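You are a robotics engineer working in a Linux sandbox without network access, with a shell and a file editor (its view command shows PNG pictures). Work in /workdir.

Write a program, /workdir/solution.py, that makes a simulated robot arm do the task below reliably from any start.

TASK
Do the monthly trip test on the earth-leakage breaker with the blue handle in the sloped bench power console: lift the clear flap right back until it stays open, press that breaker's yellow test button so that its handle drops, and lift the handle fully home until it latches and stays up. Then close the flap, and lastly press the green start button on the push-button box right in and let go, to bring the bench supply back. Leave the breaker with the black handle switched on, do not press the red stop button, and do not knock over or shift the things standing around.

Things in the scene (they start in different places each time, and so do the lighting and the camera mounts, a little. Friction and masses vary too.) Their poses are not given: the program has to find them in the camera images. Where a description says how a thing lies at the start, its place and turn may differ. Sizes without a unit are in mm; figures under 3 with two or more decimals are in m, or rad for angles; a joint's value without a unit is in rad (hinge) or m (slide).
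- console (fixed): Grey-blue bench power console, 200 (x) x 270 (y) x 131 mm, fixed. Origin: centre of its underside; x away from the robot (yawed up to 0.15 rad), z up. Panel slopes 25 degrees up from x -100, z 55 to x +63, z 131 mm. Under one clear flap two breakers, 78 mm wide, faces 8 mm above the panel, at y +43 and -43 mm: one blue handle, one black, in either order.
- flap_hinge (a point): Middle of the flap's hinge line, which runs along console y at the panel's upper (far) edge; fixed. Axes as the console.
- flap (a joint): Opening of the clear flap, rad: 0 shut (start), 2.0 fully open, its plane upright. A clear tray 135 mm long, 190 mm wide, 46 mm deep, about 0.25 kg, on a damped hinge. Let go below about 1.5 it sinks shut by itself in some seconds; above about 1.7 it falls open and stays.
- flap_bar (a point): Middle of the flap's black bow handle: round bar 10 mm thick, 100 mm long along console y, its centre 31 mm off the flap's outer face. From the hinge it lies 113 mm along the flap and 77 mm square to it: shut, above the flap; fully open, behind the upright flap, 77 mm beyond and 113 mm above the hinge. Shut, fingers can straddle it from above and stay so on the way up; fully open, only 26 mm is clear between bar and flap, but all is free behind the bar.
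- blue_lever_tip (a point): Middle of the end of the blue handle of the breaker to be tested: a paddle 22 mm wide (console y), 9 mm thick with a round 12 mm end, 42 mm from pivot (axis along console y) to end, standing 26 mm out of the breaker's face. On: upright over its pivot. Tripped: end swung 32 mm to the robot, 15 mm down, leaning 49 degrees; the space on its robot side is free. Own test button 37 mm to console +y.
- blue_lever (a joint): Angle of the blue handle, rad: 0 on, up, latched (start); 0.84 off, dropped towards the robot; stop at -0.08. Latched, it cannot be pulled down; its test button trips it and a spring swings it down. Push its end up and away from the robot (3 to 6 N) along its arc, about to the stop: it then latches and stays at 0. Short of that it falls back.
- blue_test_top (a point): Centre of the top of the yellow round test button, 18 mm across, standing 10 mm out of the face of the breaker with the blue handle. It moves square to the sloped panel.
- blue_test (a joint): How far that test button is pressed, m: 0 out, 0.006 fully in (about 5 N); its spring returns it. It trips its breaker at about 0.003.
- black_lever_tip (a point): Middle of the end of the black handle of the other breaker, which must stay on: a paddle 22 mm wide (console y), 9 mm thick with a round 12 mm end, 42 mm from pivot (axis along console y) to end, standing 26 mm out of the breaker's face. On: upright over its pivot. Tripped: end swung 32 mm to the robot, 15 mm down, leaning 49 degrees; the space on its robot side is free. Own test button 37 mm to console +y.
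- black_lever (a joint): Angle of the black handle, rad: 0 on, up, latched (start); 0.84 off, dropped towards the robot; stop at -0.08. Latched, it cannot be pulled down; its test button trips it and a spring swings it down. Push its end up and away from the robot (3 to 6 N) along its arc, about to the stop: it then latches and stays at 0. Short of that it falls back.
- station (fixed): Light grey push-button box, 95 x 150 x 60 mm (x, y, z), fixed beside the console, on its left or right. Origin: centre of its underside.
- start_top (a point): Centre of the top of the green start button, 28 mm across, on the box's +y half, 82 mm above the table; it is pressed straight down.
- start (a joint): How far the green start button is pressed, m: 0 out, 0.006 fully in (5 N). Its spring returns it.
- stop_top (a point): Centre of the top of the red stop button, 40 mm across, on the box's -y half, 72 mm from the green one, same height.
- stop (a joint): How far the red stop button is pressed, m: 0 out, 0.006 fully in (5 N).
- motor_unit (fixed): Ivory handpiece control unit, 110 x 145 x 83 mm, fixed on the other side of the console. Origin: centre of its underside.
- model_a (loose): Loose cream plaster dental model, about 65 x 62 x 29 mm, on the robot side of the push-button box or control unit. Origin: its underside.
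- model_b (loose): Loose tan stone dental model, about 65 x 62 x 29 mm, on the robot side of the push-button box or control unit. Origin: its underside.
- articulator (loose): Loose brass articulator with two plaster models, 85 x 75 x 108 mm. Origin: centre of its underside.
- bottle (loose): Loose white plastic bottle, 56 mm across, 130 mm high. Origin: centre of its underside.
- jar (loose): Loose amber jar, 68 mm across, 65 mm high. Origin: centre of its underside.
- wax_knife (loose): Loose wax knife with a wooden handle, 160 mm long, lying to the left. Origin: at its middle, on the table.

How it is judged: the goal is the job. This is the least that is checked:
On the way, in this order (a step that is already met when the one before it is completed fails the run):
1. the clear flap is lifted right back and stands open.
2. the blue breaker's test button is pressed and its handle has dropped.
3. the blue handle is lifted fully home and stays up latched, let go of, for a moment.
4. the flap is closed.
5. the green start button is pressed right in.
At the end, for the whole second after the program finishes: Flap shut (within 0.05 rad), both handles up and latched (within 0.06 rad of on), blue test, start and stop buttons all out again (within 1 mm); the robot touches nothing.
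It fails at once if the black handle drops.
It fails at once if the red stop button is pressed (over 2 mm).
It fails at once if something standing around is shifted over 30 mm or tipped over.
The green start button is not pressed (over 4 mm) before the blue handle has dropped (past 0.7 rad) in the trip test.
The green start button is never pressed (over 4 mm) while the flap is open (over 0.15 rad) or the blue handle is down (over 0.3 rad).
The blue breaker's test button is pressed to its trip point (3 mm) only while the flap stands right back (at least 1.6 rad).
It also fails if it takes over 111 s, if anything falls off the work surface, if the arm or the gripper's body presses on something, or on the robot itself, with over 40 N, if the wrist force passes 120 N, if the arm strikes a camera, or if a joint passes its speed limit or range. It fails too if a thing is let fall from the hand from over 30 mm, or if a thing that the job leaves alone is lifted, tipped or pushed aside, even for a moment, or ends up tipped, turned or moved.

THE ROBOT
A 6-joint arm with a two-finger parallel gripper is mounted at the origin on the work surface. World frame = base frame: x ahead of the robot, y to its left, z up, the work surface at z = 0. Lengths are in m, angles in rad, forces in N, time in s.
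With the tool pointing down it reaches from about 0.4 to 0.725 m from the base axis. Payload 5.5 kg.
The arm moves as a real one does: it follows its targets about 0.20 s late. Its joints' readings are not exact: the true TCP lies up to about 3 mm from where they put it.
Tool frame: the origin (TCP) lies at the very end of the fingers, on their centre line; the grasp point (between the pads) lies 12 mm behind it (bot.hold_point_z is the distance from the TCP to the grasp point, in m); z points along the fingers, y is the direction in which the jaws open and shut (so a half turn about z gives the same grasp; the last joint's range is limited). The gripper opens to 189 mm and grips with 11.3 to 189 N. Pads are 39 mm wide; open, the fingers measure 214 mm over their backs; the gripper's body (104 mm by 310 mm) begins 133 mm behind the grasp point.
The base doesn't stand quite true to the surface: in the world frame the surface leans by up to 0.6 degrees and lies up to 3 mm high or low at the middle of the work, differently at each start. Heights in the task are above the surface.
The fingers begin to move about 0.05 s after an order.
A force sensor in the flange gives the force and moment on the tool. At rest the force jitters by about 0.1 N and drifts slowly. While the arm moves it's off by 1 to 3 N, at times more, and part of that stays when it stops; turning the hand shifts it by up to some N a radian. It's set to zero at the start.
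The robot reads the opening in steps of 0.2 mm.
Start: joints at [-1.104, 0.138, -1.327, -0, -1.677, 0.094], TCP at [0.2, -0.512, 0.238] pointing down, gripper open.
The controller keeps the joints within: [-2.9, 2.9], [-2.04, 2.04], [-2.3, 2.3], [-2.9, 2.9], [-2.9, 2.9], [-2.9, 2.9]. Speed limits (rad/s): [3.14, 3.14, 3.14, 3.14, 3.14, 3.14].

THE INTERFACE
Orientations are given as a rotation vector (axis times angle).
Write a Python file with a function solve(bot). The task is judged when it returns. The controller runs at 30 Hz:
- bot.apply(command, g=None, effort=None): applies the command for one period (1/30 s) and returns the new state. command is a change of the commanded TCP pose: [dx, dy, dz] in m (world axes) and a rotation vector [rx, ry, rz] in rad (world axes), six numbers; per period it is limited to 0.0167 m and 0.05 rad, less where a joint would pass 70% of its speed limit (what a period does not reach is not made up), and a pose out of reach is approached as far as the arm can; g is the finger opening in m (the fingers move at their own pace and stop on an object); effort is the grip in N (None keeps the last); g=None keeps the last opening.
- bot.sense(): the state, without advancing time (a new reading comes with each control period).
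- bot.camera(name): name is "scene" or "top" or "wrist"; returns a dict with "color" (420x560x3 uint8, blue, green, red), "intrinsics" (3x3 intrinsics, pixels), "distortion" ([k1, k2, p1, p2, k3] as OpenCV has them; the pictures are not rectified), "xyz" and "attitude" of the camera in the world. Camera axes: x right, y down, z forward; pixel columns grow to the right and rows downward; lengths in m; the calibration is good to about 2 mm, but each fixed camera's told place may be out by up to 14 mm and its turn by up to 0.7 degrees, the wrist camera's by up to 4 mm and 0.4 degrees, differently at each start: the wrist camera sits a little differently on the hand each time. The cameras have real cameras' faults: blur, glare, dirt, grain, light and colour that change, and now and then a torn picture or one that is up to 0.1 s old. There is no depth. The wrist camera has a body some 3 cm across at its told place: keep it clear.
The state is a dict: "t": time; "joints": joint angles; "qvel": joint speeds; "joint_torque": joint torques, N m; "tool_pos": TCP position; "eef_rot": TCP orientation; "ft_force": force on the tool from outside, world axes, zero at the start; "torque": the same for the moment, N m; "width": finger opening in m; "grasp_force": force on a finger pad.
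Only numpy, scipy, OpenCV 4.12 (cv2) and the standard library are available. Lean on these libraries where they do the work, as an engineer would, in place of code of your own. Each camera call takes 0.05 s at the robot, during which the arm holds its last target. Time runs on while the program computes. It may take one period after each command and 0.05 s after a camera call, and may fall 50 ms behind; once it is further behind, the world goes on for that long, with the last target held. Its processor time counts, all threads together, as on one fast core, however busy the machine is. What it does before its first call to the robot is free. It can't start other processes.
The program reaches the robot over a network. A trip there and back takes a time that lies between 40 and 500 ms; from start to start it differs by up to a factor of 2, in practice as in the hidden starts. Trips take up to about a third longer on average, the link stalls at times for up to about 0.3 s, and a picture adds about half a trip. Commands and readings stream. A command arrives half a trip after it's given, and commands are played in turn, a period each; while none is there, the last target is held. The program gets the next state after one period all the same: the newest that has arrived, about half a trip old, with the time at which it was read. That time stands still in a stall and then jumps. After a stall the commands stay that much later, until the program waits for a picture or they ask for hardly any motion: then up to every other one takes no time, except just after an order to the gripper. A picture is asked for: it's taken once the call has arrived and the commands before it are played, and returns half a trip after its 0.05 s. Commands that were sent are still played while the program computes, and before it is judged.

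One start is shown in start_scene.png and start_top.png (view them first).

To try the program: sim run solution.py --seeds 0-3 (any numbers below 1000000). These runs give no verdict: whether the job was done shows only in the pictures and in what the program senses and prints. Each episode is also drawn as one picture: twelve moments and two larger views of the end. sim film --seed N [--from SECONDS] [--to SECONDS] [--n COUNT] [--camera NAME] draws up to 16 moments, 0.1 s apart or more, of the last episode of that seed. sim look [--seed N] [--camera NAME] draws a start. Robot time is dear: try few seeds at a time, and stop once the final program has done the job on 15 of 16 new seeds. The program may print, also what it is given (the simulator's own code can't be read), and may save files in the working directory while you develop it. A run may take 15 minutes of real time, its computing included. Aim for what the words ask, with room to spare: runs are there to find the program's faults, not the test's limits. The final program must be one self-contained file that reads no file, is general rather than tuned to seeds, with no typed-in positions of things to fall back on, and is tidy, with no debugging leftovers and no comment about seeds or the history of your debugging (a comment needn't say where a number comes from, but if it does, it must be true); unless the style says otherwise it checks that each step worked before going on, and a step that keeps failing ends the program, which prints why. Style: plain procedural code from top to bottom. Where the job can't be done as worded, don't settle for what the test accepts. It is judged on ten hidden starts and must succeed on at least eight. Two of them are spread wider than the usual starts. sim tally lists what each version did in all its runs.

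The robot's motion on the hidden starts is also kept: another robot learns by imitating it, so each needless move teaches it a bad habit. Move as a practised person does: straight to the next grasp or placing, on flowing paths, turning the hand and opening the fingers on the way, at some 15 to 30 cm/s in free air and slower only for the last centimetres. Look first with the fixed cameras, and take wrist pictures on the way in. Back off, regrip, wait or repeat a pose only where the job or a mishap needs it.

View /workdir/start_scene.png

View /workdir/start_top.png

```bash
cd /workdir; ls -la; sim --help; sim run --help; sim look --help; sim film --help; nproc; python3 -V
```

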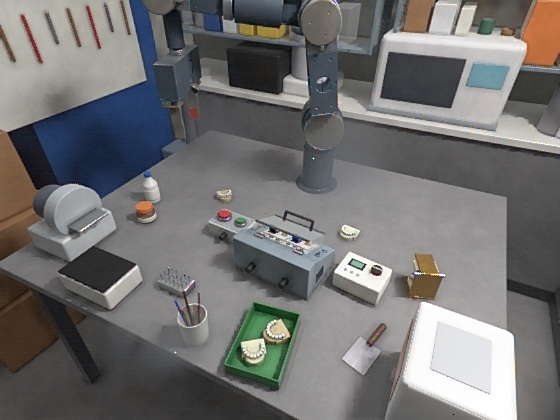

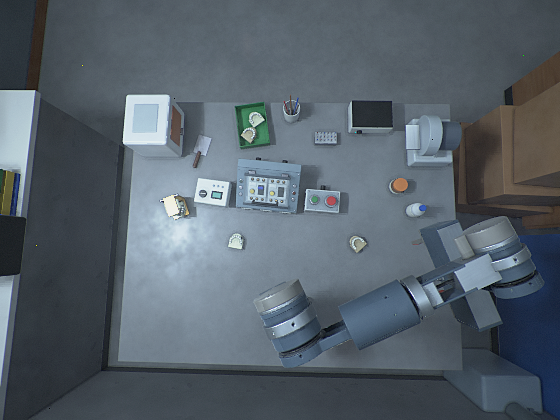

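```text
total 672
drwxr-xr-x  3 agent agent   4096 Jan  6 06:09 .
drwxr-xr-x 23 root  root    4096 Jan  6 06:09 ..
drwxr-xr-x  2 agent agent   4096 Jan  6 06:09 pics
-rw-r--r--  1 agent agent 339435 Jan  1  1970 start_scene.png
-rw-r--r--  1 agent agent 332823 Jan  1  1970 start_top.png
usage: sim [-h] {run,look,film,tally} ...

positional arguments:
  {run,look,film,tally}

options:
  -h, --help            show this help message and exit
usage: sim run [-h] [--seeds SEEDS] [--film] program

positional arguments:
  program

options:
  -h, --help     show this help message and exit
  --seeds SEEDS
  --film
usage: sim look [-h] [--seed SEED] [--camera CAMERA]

options:
  -h, --help       show this help message and exit
  --seed SEED
  --camera CAMERA
usage: sim film [-h] [--seed SEED] [--from START] [--to STOP] [--n N]
                [--camera CAMERA]

options:
  -h, --help       show this help message and exit
  --seed SEED
  --from START
  --to STOP
  --n N
  --camera CAMERA
4
Python 3.13.15
```

```bash
cd /workdir; mkdir -p d; cat > probe0.py <<'E'
import numpy as np, cv2, pickle, time, os
def solve(bot):
    s=bot.sense(); print(s, [a for a in dir(bot) if not a.startswith('_')], bot.hold_point_z)
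    out={'s':s}
    for n in ['top','scene','wrist']:
        c=bot.camera(n); out[n]=c
        print(n,{k:v for k,v in c.items() if k!='color'}, bot.sense()['t'])
    k=len([f for f in os.listdir('d') if f.startswith('st')])
    pickle.dump(out,open('d/st%d_%d.pkl'%(k,os.getpid()),'wb'))
E
sim run probe0.py --seeds 0; ls d pics; for s in 1 2; do sim look --seed $s; done; sim look --seed 0 --camera wrist; python3 -c "import matplotlib" ; pip list 2>/dev/null
```

```text
seed 0: ran (2.53 s)
  peaks (forces smoothed over 0.04 s; joint_speed as a share of its limit): {'wrist_N': 0.08, 'joint_speed': 0.0}
  printed:
    {'t': 0.0, 'joints': array([-1.10440047e+00,  1.37975404e-01, -1.32780544e+00,  1.11377577e-04,
           -1.67670401e+00,  9.35945406e-02]), 'qvel': array([ 0.00078425, -0.00039334, -0.00152839, -0.00067122, -0.00132358,
           -0.0001506 ]), 'joint_torque': array([-1.52601290e-01, -6.99255211e+01,  4.98274045e+01, -2.60375006e+00,
            8.42510379e-02,  1.53621699e-03]), 'tool_pos': array([ 0.20030693, -0.51202064,  0.23803631]), 'eef_rot': array([-2.59421871e+00,  1.77096291e+00,  1.14182082e-03]), 'ft_force': array([0., 0., 0.]), 'torque': array([-5.03763123e-05, -7.08810808e-04,  4.28767029e-04]), 'grasp_force': 0.0, 'width': 0.18855} ['MotionError', 'apply', 'camera', 'hold_point_z', 'sense'] 0.0115
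    top {'intrinsics': array([[320.4075 ,   0.     , 281.24125],
           [  0.     , 320.45125, 205.6675 ],
           [  0.     ,   0.     ,   1.     ]]), 'distortion': array([-0.03299,  0.0374 ,  0.00034, -0.00014, -0.01302]), 'xyz': array([2.86570032e-01, 6.38977940e-04, 1.43561743e+00]), 'attitude': array([-2.14047387,  2.16917841, -0.13082548])} 0.2667
    scene {'intrinsics': array([[358.575 ,   0.    , 277.1375],
           [  0.    , 358.575 , 215.0125],
           [  0.    ,   0.    ,   1.    ]]), 'distortion': array([0.05, 0.  , 0.  , 0.  , 0.  ]), 'xyz': array([1.27523124, 0.44173305, 0.87524333]), 'attitude': array([-1.28244701, -2.12546738,  0.99727871])} 0.6917
    wrist {'intrinsics': array([[375.515     ,   0.        , 279.5       ],
           [  0.        , 376.54166667, 209.5       ],
           [  0.        ,   0.        ,   1.        ]]), 'distortion': array([-0.05157,  0.06   ,  0.     ,  0.     ,  0.     ]), 'xyz': array([ 0.25614999, -0.58740905,  0.48231716]), 'attitude': array([ 0.56892904, -3.01766017, -0.38421002])} 1.075
1 run
d:
st0_813.pkl

pics:
picture: /workdir/pics/look_1.png
picture: /workdir/pics/look_2.png
picture: /workdir/pics/look_3.png
Traceback (most recent call last):
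  File "<string>", line 1, in <module>
    import matplotlib
ModuleNotFoundError: No module named 'matplotlib'
```

View /workdir/pics/look_1.png

View /workdir/pics/look_3.png

```bash
cd /workdir; python3 -c "
import pickle,cv2,numpy as np
from scipy.spatial.transform import Rotation as R
d=pickle.load(open('d/st0_813.pkl','rb'))
s=d['s'];Rt=R.from_rotvec(s['eef_rot']);w=d['wrist']
print(Rt.as_matrix());print(Rt.inv().apply(w['xyz']-s['tool_pos']));print((Rt.inv()*R.from_rotvec(w['attitude'])).as_matrix())
a=cv2.resize(d['top']['color'][130:250,180:380],None,fx=6,fy=6,interpolation=cv2.INTER_CUBIC)
b=cv2.resize(d['scene']['color'][190:310,195:395],None,fx=6,fy=6,interpolation=cv2.INTER_CUBIC)
cv2.imwrite('a.png',np.vstack([a,b]))
"
```

View /workdir/a.png

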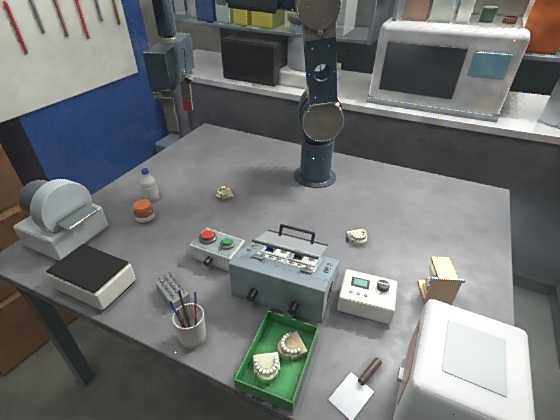

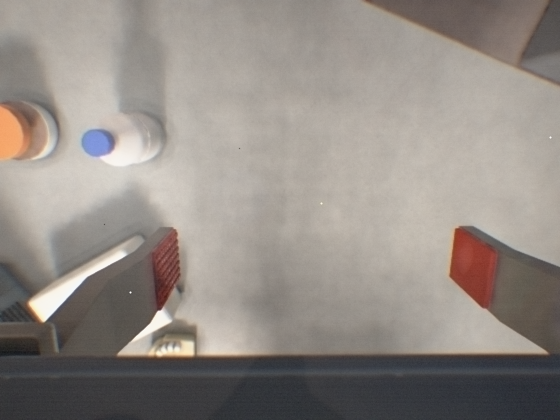

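```text
[[ 3.64236534e-01 -9.31306424e-01 -3.02269506e-04]
 [-9.31306040e-01 -3.64236658e-01  8.46707726e-04]
 [-8.98641980e-04 -2.68964702e-05 -9.99999596e-01]]
[ 0.09033024 -0.02455435 -0.24436146]
[[-1.18399085e-04 -9.68319835e-01 -2.49713203e-01]
 [ 9.99999992e-01 -1.27184656e-04  1.90472167e-05]
 [-5.02034856e-05 -2.49713199e-01  9.68319842e-01]]
```

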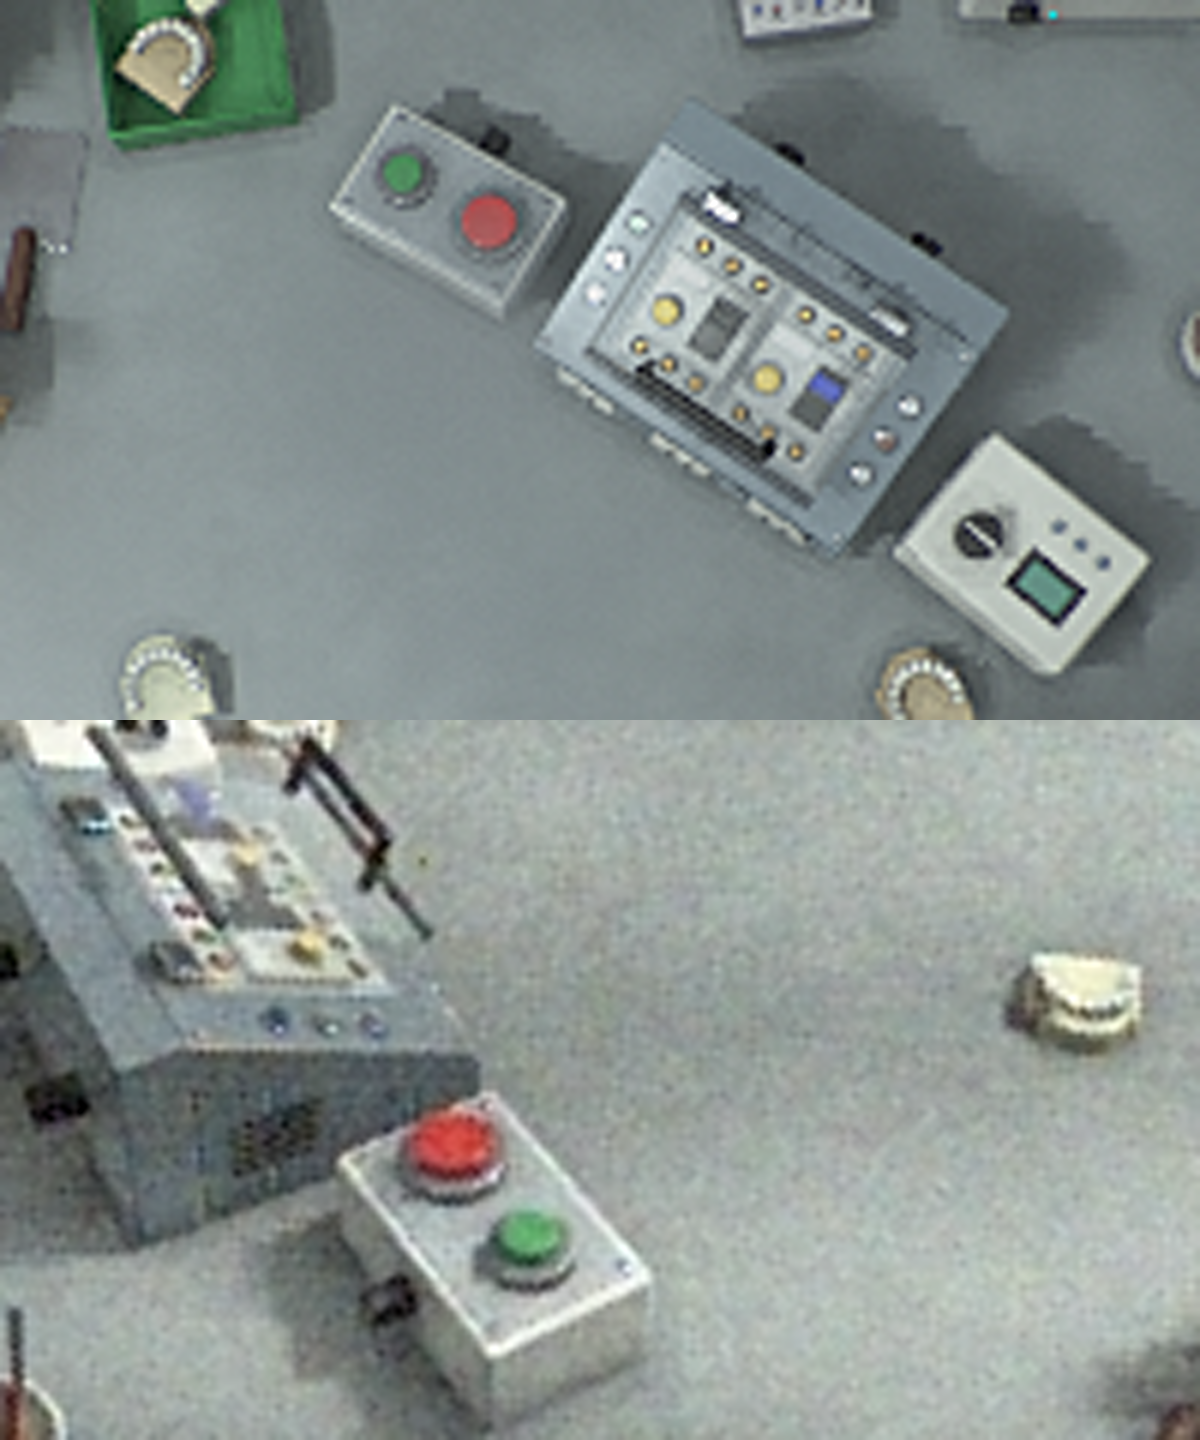

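```bash
cd /workdir; rm d/*; cat > probe0.py <<'E'
import numpy as np, cv2, pickle, time, os
def solve(bot):
    out={'s':bot.sense()}
    for n in ['top','scene']:
        out[n]=bot.camera(n)
    f='d/st_%d.pkl'%(time.time()*1000)
    print(f, out['top']['xyz'], out['scene']['xyz'], bot.sense()['t'])
    pickle.dump(out,open(f,'wb'))
E
sim run probe0.py --seeds 0-11 | grep -v peaks; python3 -c "
import pickle,cv2,numpy as np,glob
L=[pickle.load(open(f,'rb')) for f in sorted(glob.glob('d/st*'))]
cv2.imwrite('a.png',np.vstack([np.hstack([L[i*3+j]['top']['color'] for j in range(3)]) for i in range(4)]))
cv2.imwrite('b.png',np.vstack([np.hstack([L[i*3+j]['scene']['color'] for j in range(3)]) for i in range(4)]))
"
```

View /workdir/a.png

View /workdir/b.png

```text
seed 0: ran (2.13 s)
  printed:
    d/st_1799215881918.pkl [2.86570032e-01 6.38977940e-04 1.43561743e+00] [1.27523124 0.44173305 0.87524333] 0.6917
seed 1: ran (2.18 s)
  printed:
    d/st_1799215885417.pkl [0.27091786 0.02301594 1.44902878] [1.28811947 0.42796993 0.81696229] 0.7
seed 2: ran (2.07 s)
  printed:
    d/st_1799215885406.pkl [0.27479293 0.02521112 1.46114181] [1.29032117 0.45330222 0.852116  ] 0.65
seed 3: ran (1.95 s)
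  printed:
    d/st_1799215886964.pkl [0.27497823 0.01485044 1.45721554] [1.28517437 0.44311011 0.85731807] 0.5417
seed 4: ran (2.22 s)
  printed:
    d/st_1799215894851.pkl [0.27013515 0.01051512 1.45162244] [1.295391   0.46973483 0.85370911] 0.8
seed 5: ran (2.17 s)
  printed:
    d/st_1799215898934.pkl [0.27329293 0.01910377 1.43684029] [1.28538196 0.43211109 0.85545172] 0.7667
seed 6: ran (2.13 s)
  printed:
    d/st_1799215898144.pkl [0.30697313 0.00493565 1.44912374] [1.28475676 0.44603965 0.85891536] 0.7167
seed 7: ran (2.11 s)
  printed:
    d/st_1799215899697.pkl [ 0.24698832 -0.00307735  1.43417599] [1.26328629 0.42927374 0.83490019] 0.7
seed 8: ran (2.41 s)
  printed:
    d/st_1799215906055.pkl [0.29989941 0.02546487 1.45052095] [1.31584469 0.45128572 0.8219693 ] 0.9333
seed 9: ran (2.14 s)
  printed:
    d/st_1799215909698.pkl [0.28829853 0.02858234 1.4566102 ] [1.28333572 0.46095302 0.83128703] 0.725
seed 10: ran (2.03 s)
  printed:
    d/st_1799215909694.pkl [ 3.10419637e-01 -4.18160639e-04  1.46200621e+00] [1.28391114 0.45552867 0.84981458] 0.6167
seed 11: ran (2.18 s)
  printed:
    d/st_1799215909675.pkl [0.26000118 0.01609478 1.45814308] [1.26505331 0.46794139 0.84831008] 0.7083
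12 run
```

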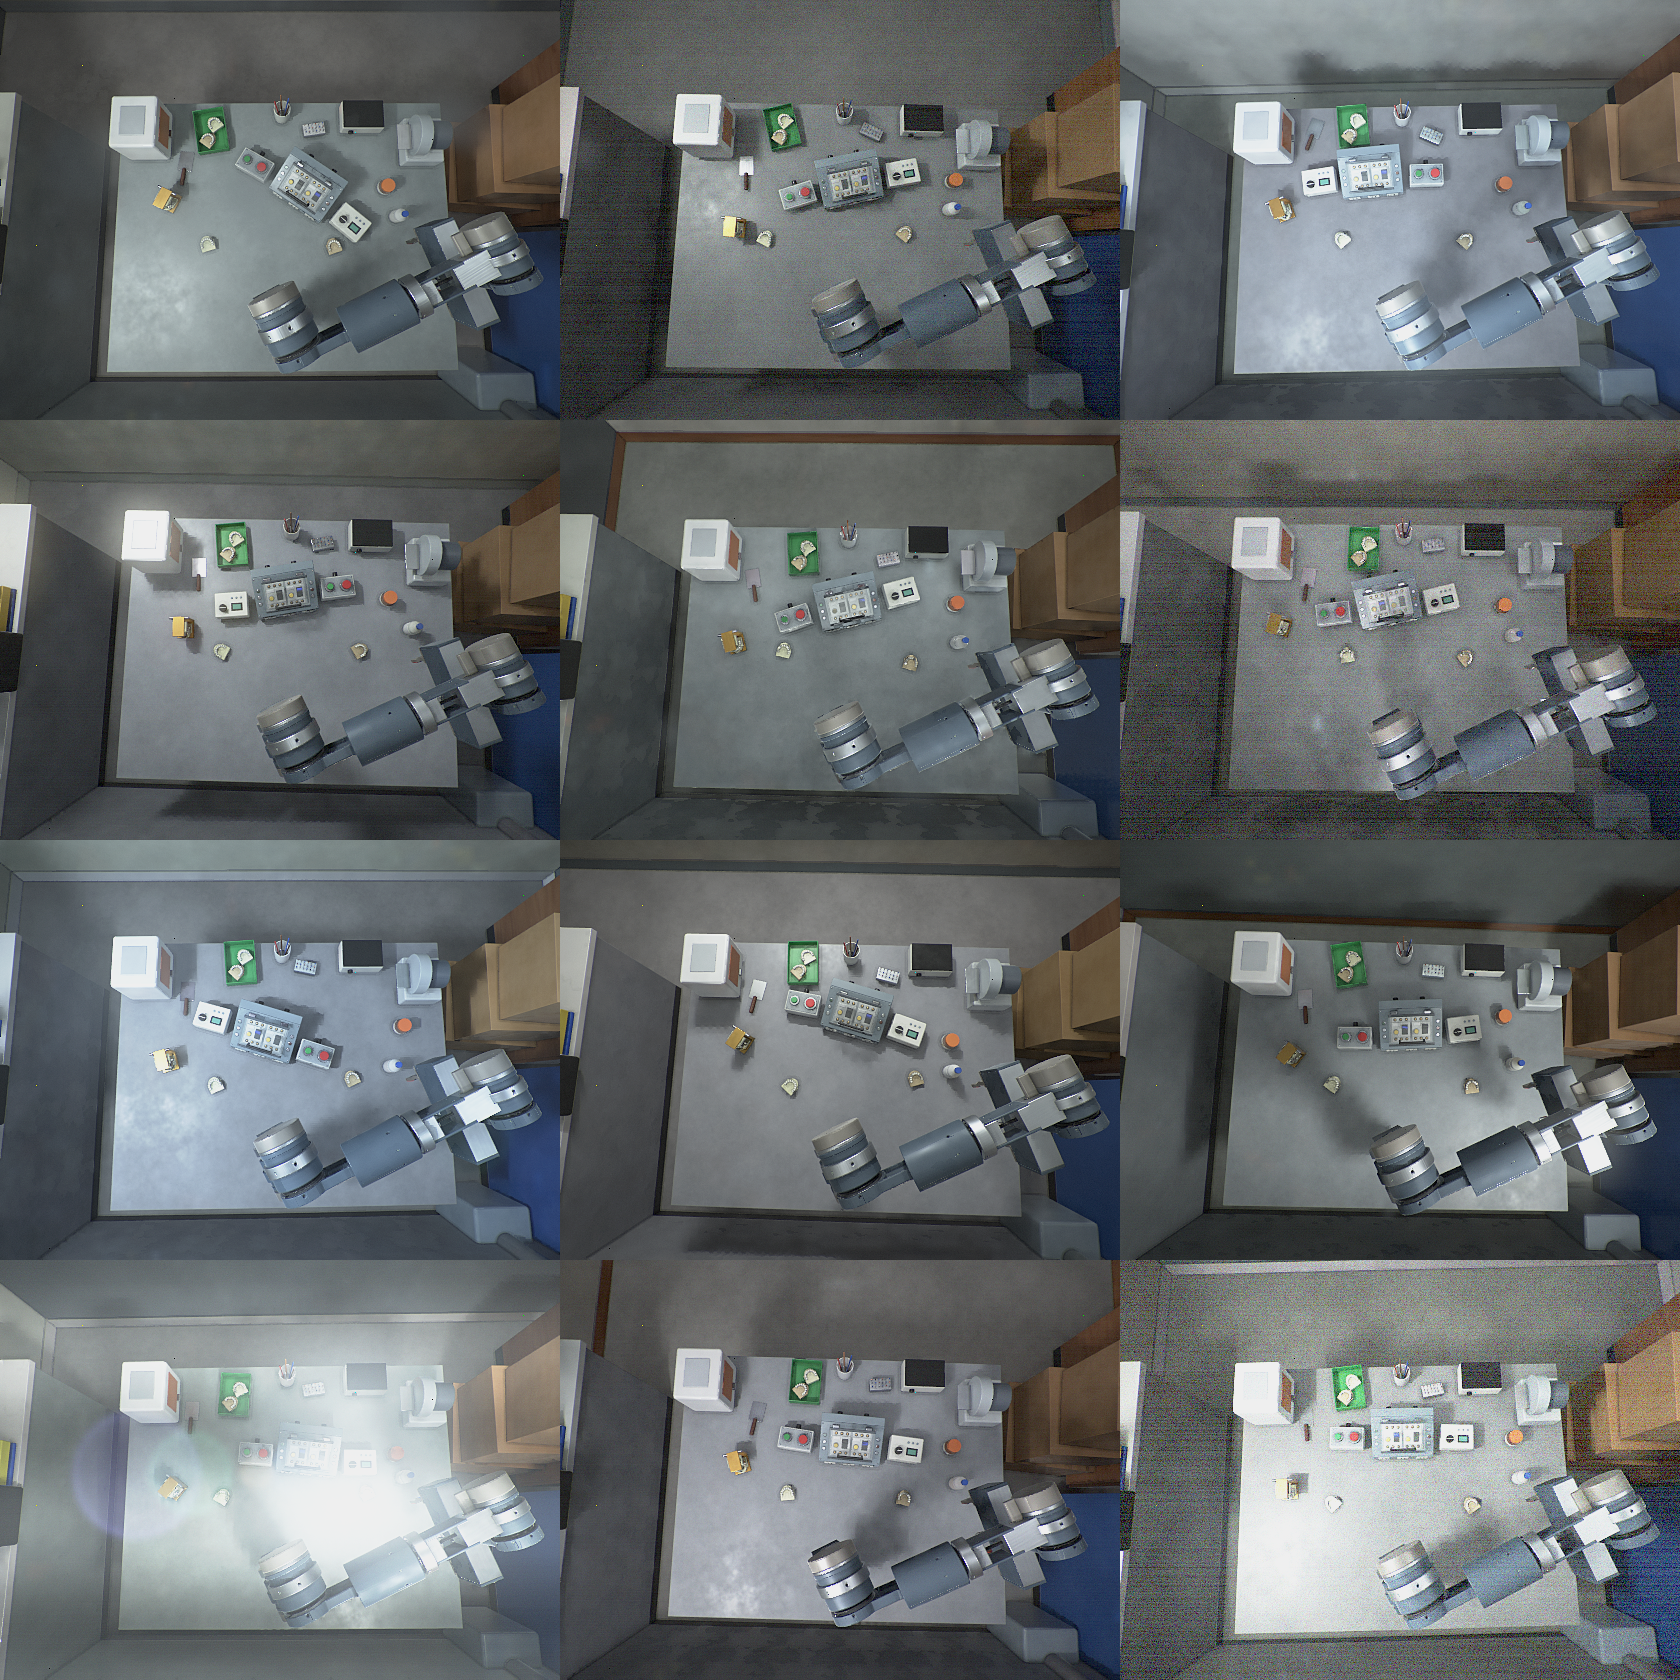

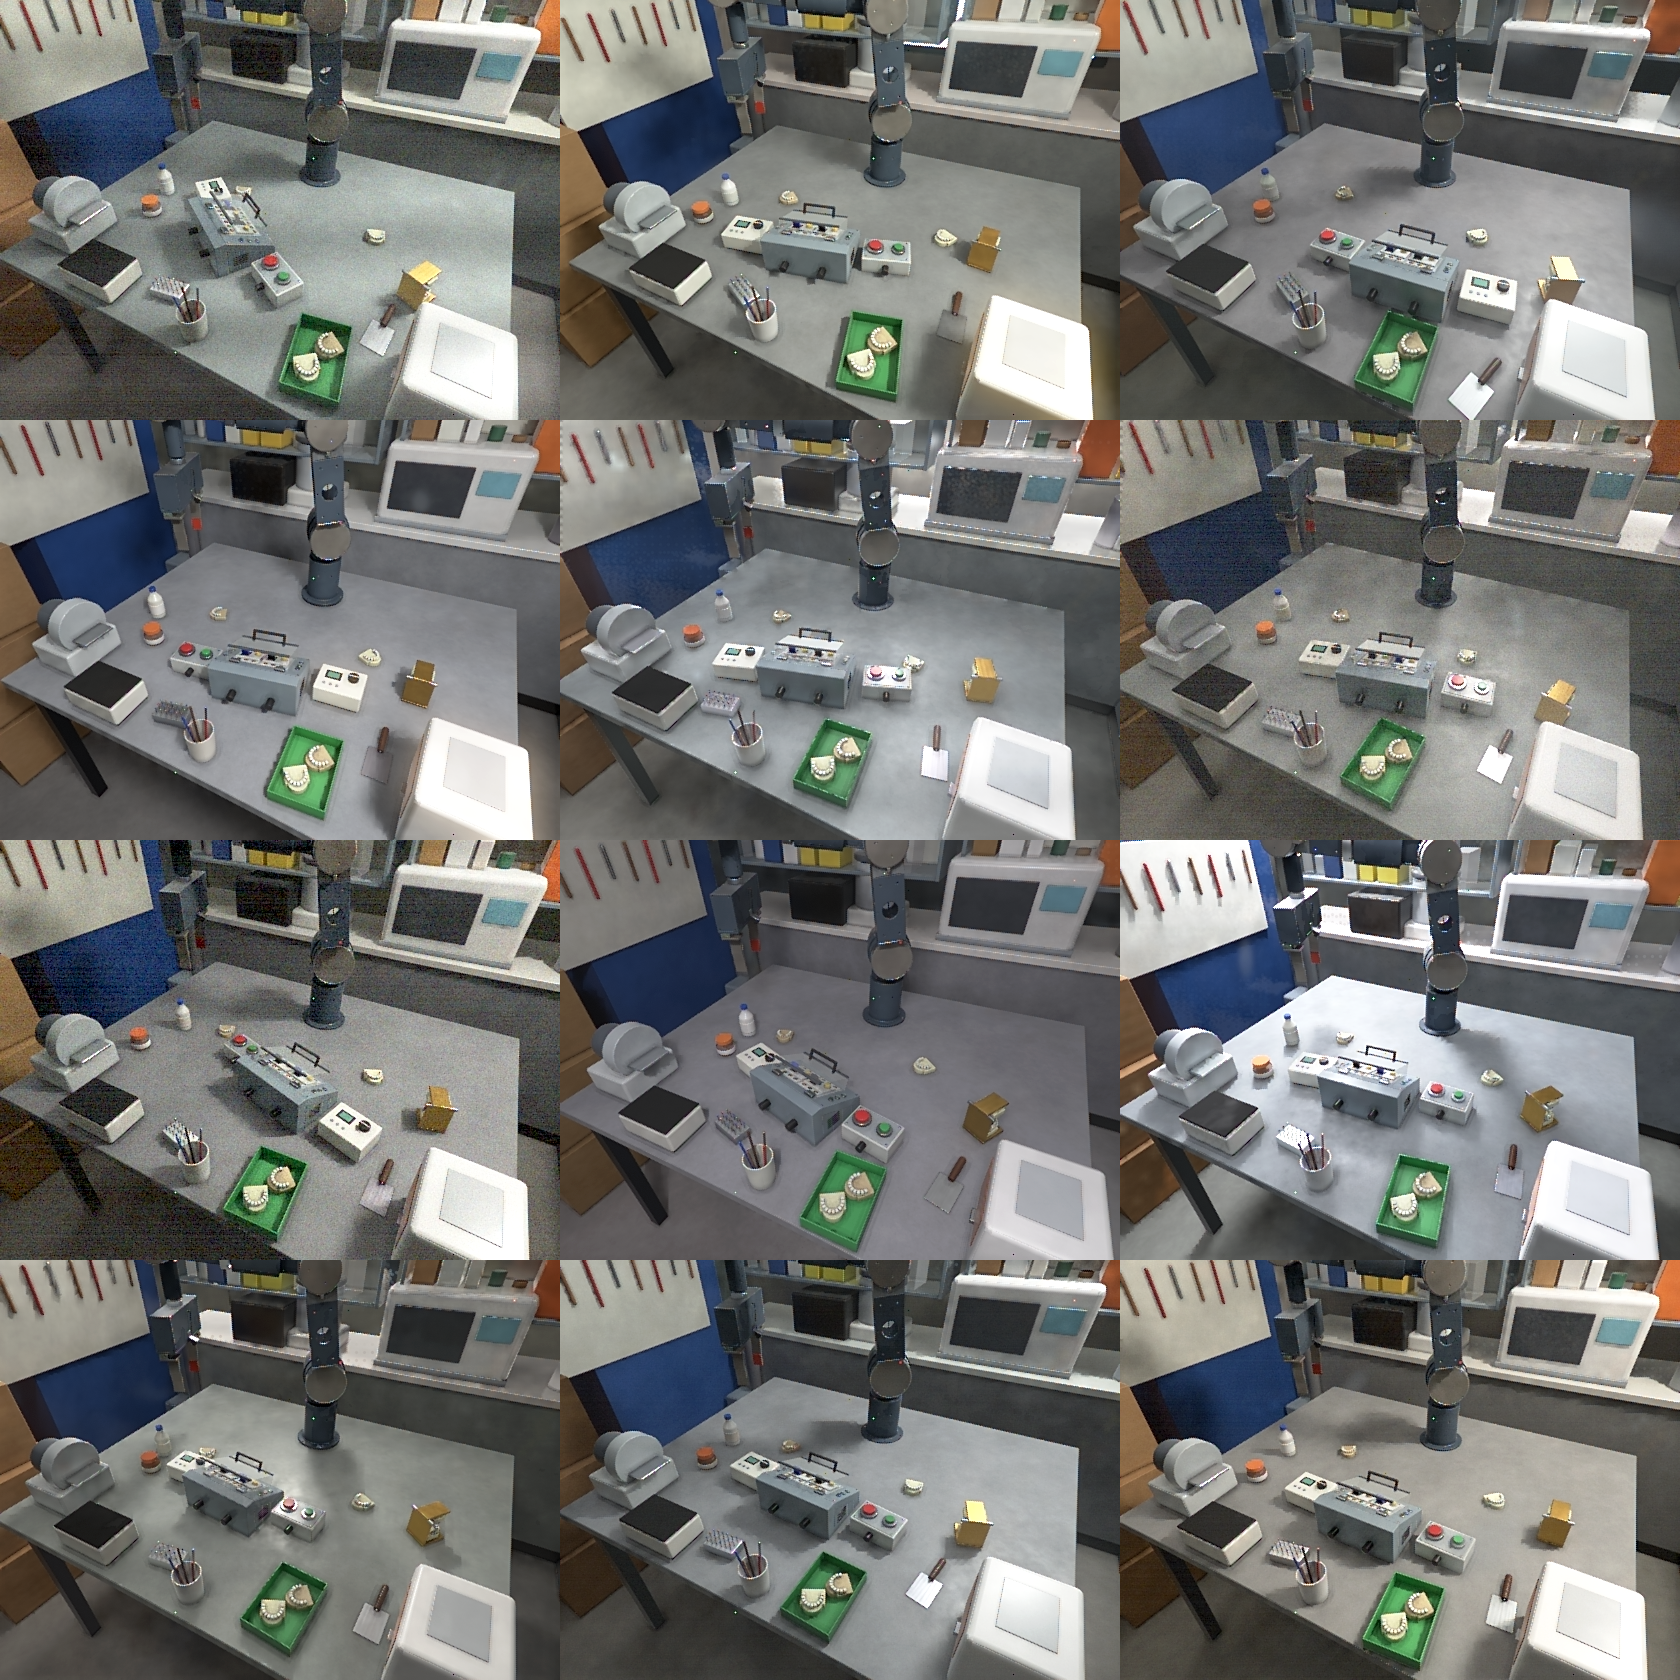

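```bash
cd /workdir; cat > lib.py <<'E'
import numpy as np, cv2, pickle, glob
from scipy.spatial.transform import Rotation as R
def project(c,P):
    P=np.asarray(P,float); Q=R.from_rotvec(c['attitude']).inv().apply(P.reshape(-1,3)-c['xyz'])
    return cv2.projectPoints(Q,np.zeros(3),np.zeros(3),c['intrinsics'],c['distortion'])[0].reshape(P.shape[:-1]+(2,))
def ray(c,uv):
    n=cv2.undistortPoints(np.array(uv,float).reshape(1,1,2),c['intrinsics'],c['distortion']).ravel()
    d=R.from_rotvec(c['attitude']).apply([*n,1]); return d/np.linalg.norm(d)
def onz(c,uv,z):
    d=ray(c,uv); return c['xyz']+d*(z-c['xyz'][2])/d[2]
def tri(cs,uvs):
    A=0;b=0
    for c,uv in zip(cs,uvs):
        d=ray(c,uv);M=np.eye(3)-np.outer(d,d);A=A+M;b=b+M@c['xyz']
    return np.linalg.solve(A,b)
def rect(c,z,res=0.002):
    X,Y=np.meshgrid(np.arange(.8,.35,-res),np.arange(.4,-.4,-res),indexing='ij')
    m=project(c,np.dstack([X,Y,0*X+z])).astype(np.float32)
    return cv2.remap(c['color'],m,None,cv2.INTER_CUBIC)
E
python3 -c "
from lib import *
L=[pickle.load(open(f,'rb')) for f in sorted(glob.glob('d/st*'))]
I=[np.vstack([rect(l['top'],.082),rect(l['scene'],.082)]) for l in L]
cv2.imwrite('a.png',np.vstack([np.hstack(I[i*4:i*4+4]) for i in range(3)]))
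"
```

View /workdir/a.png

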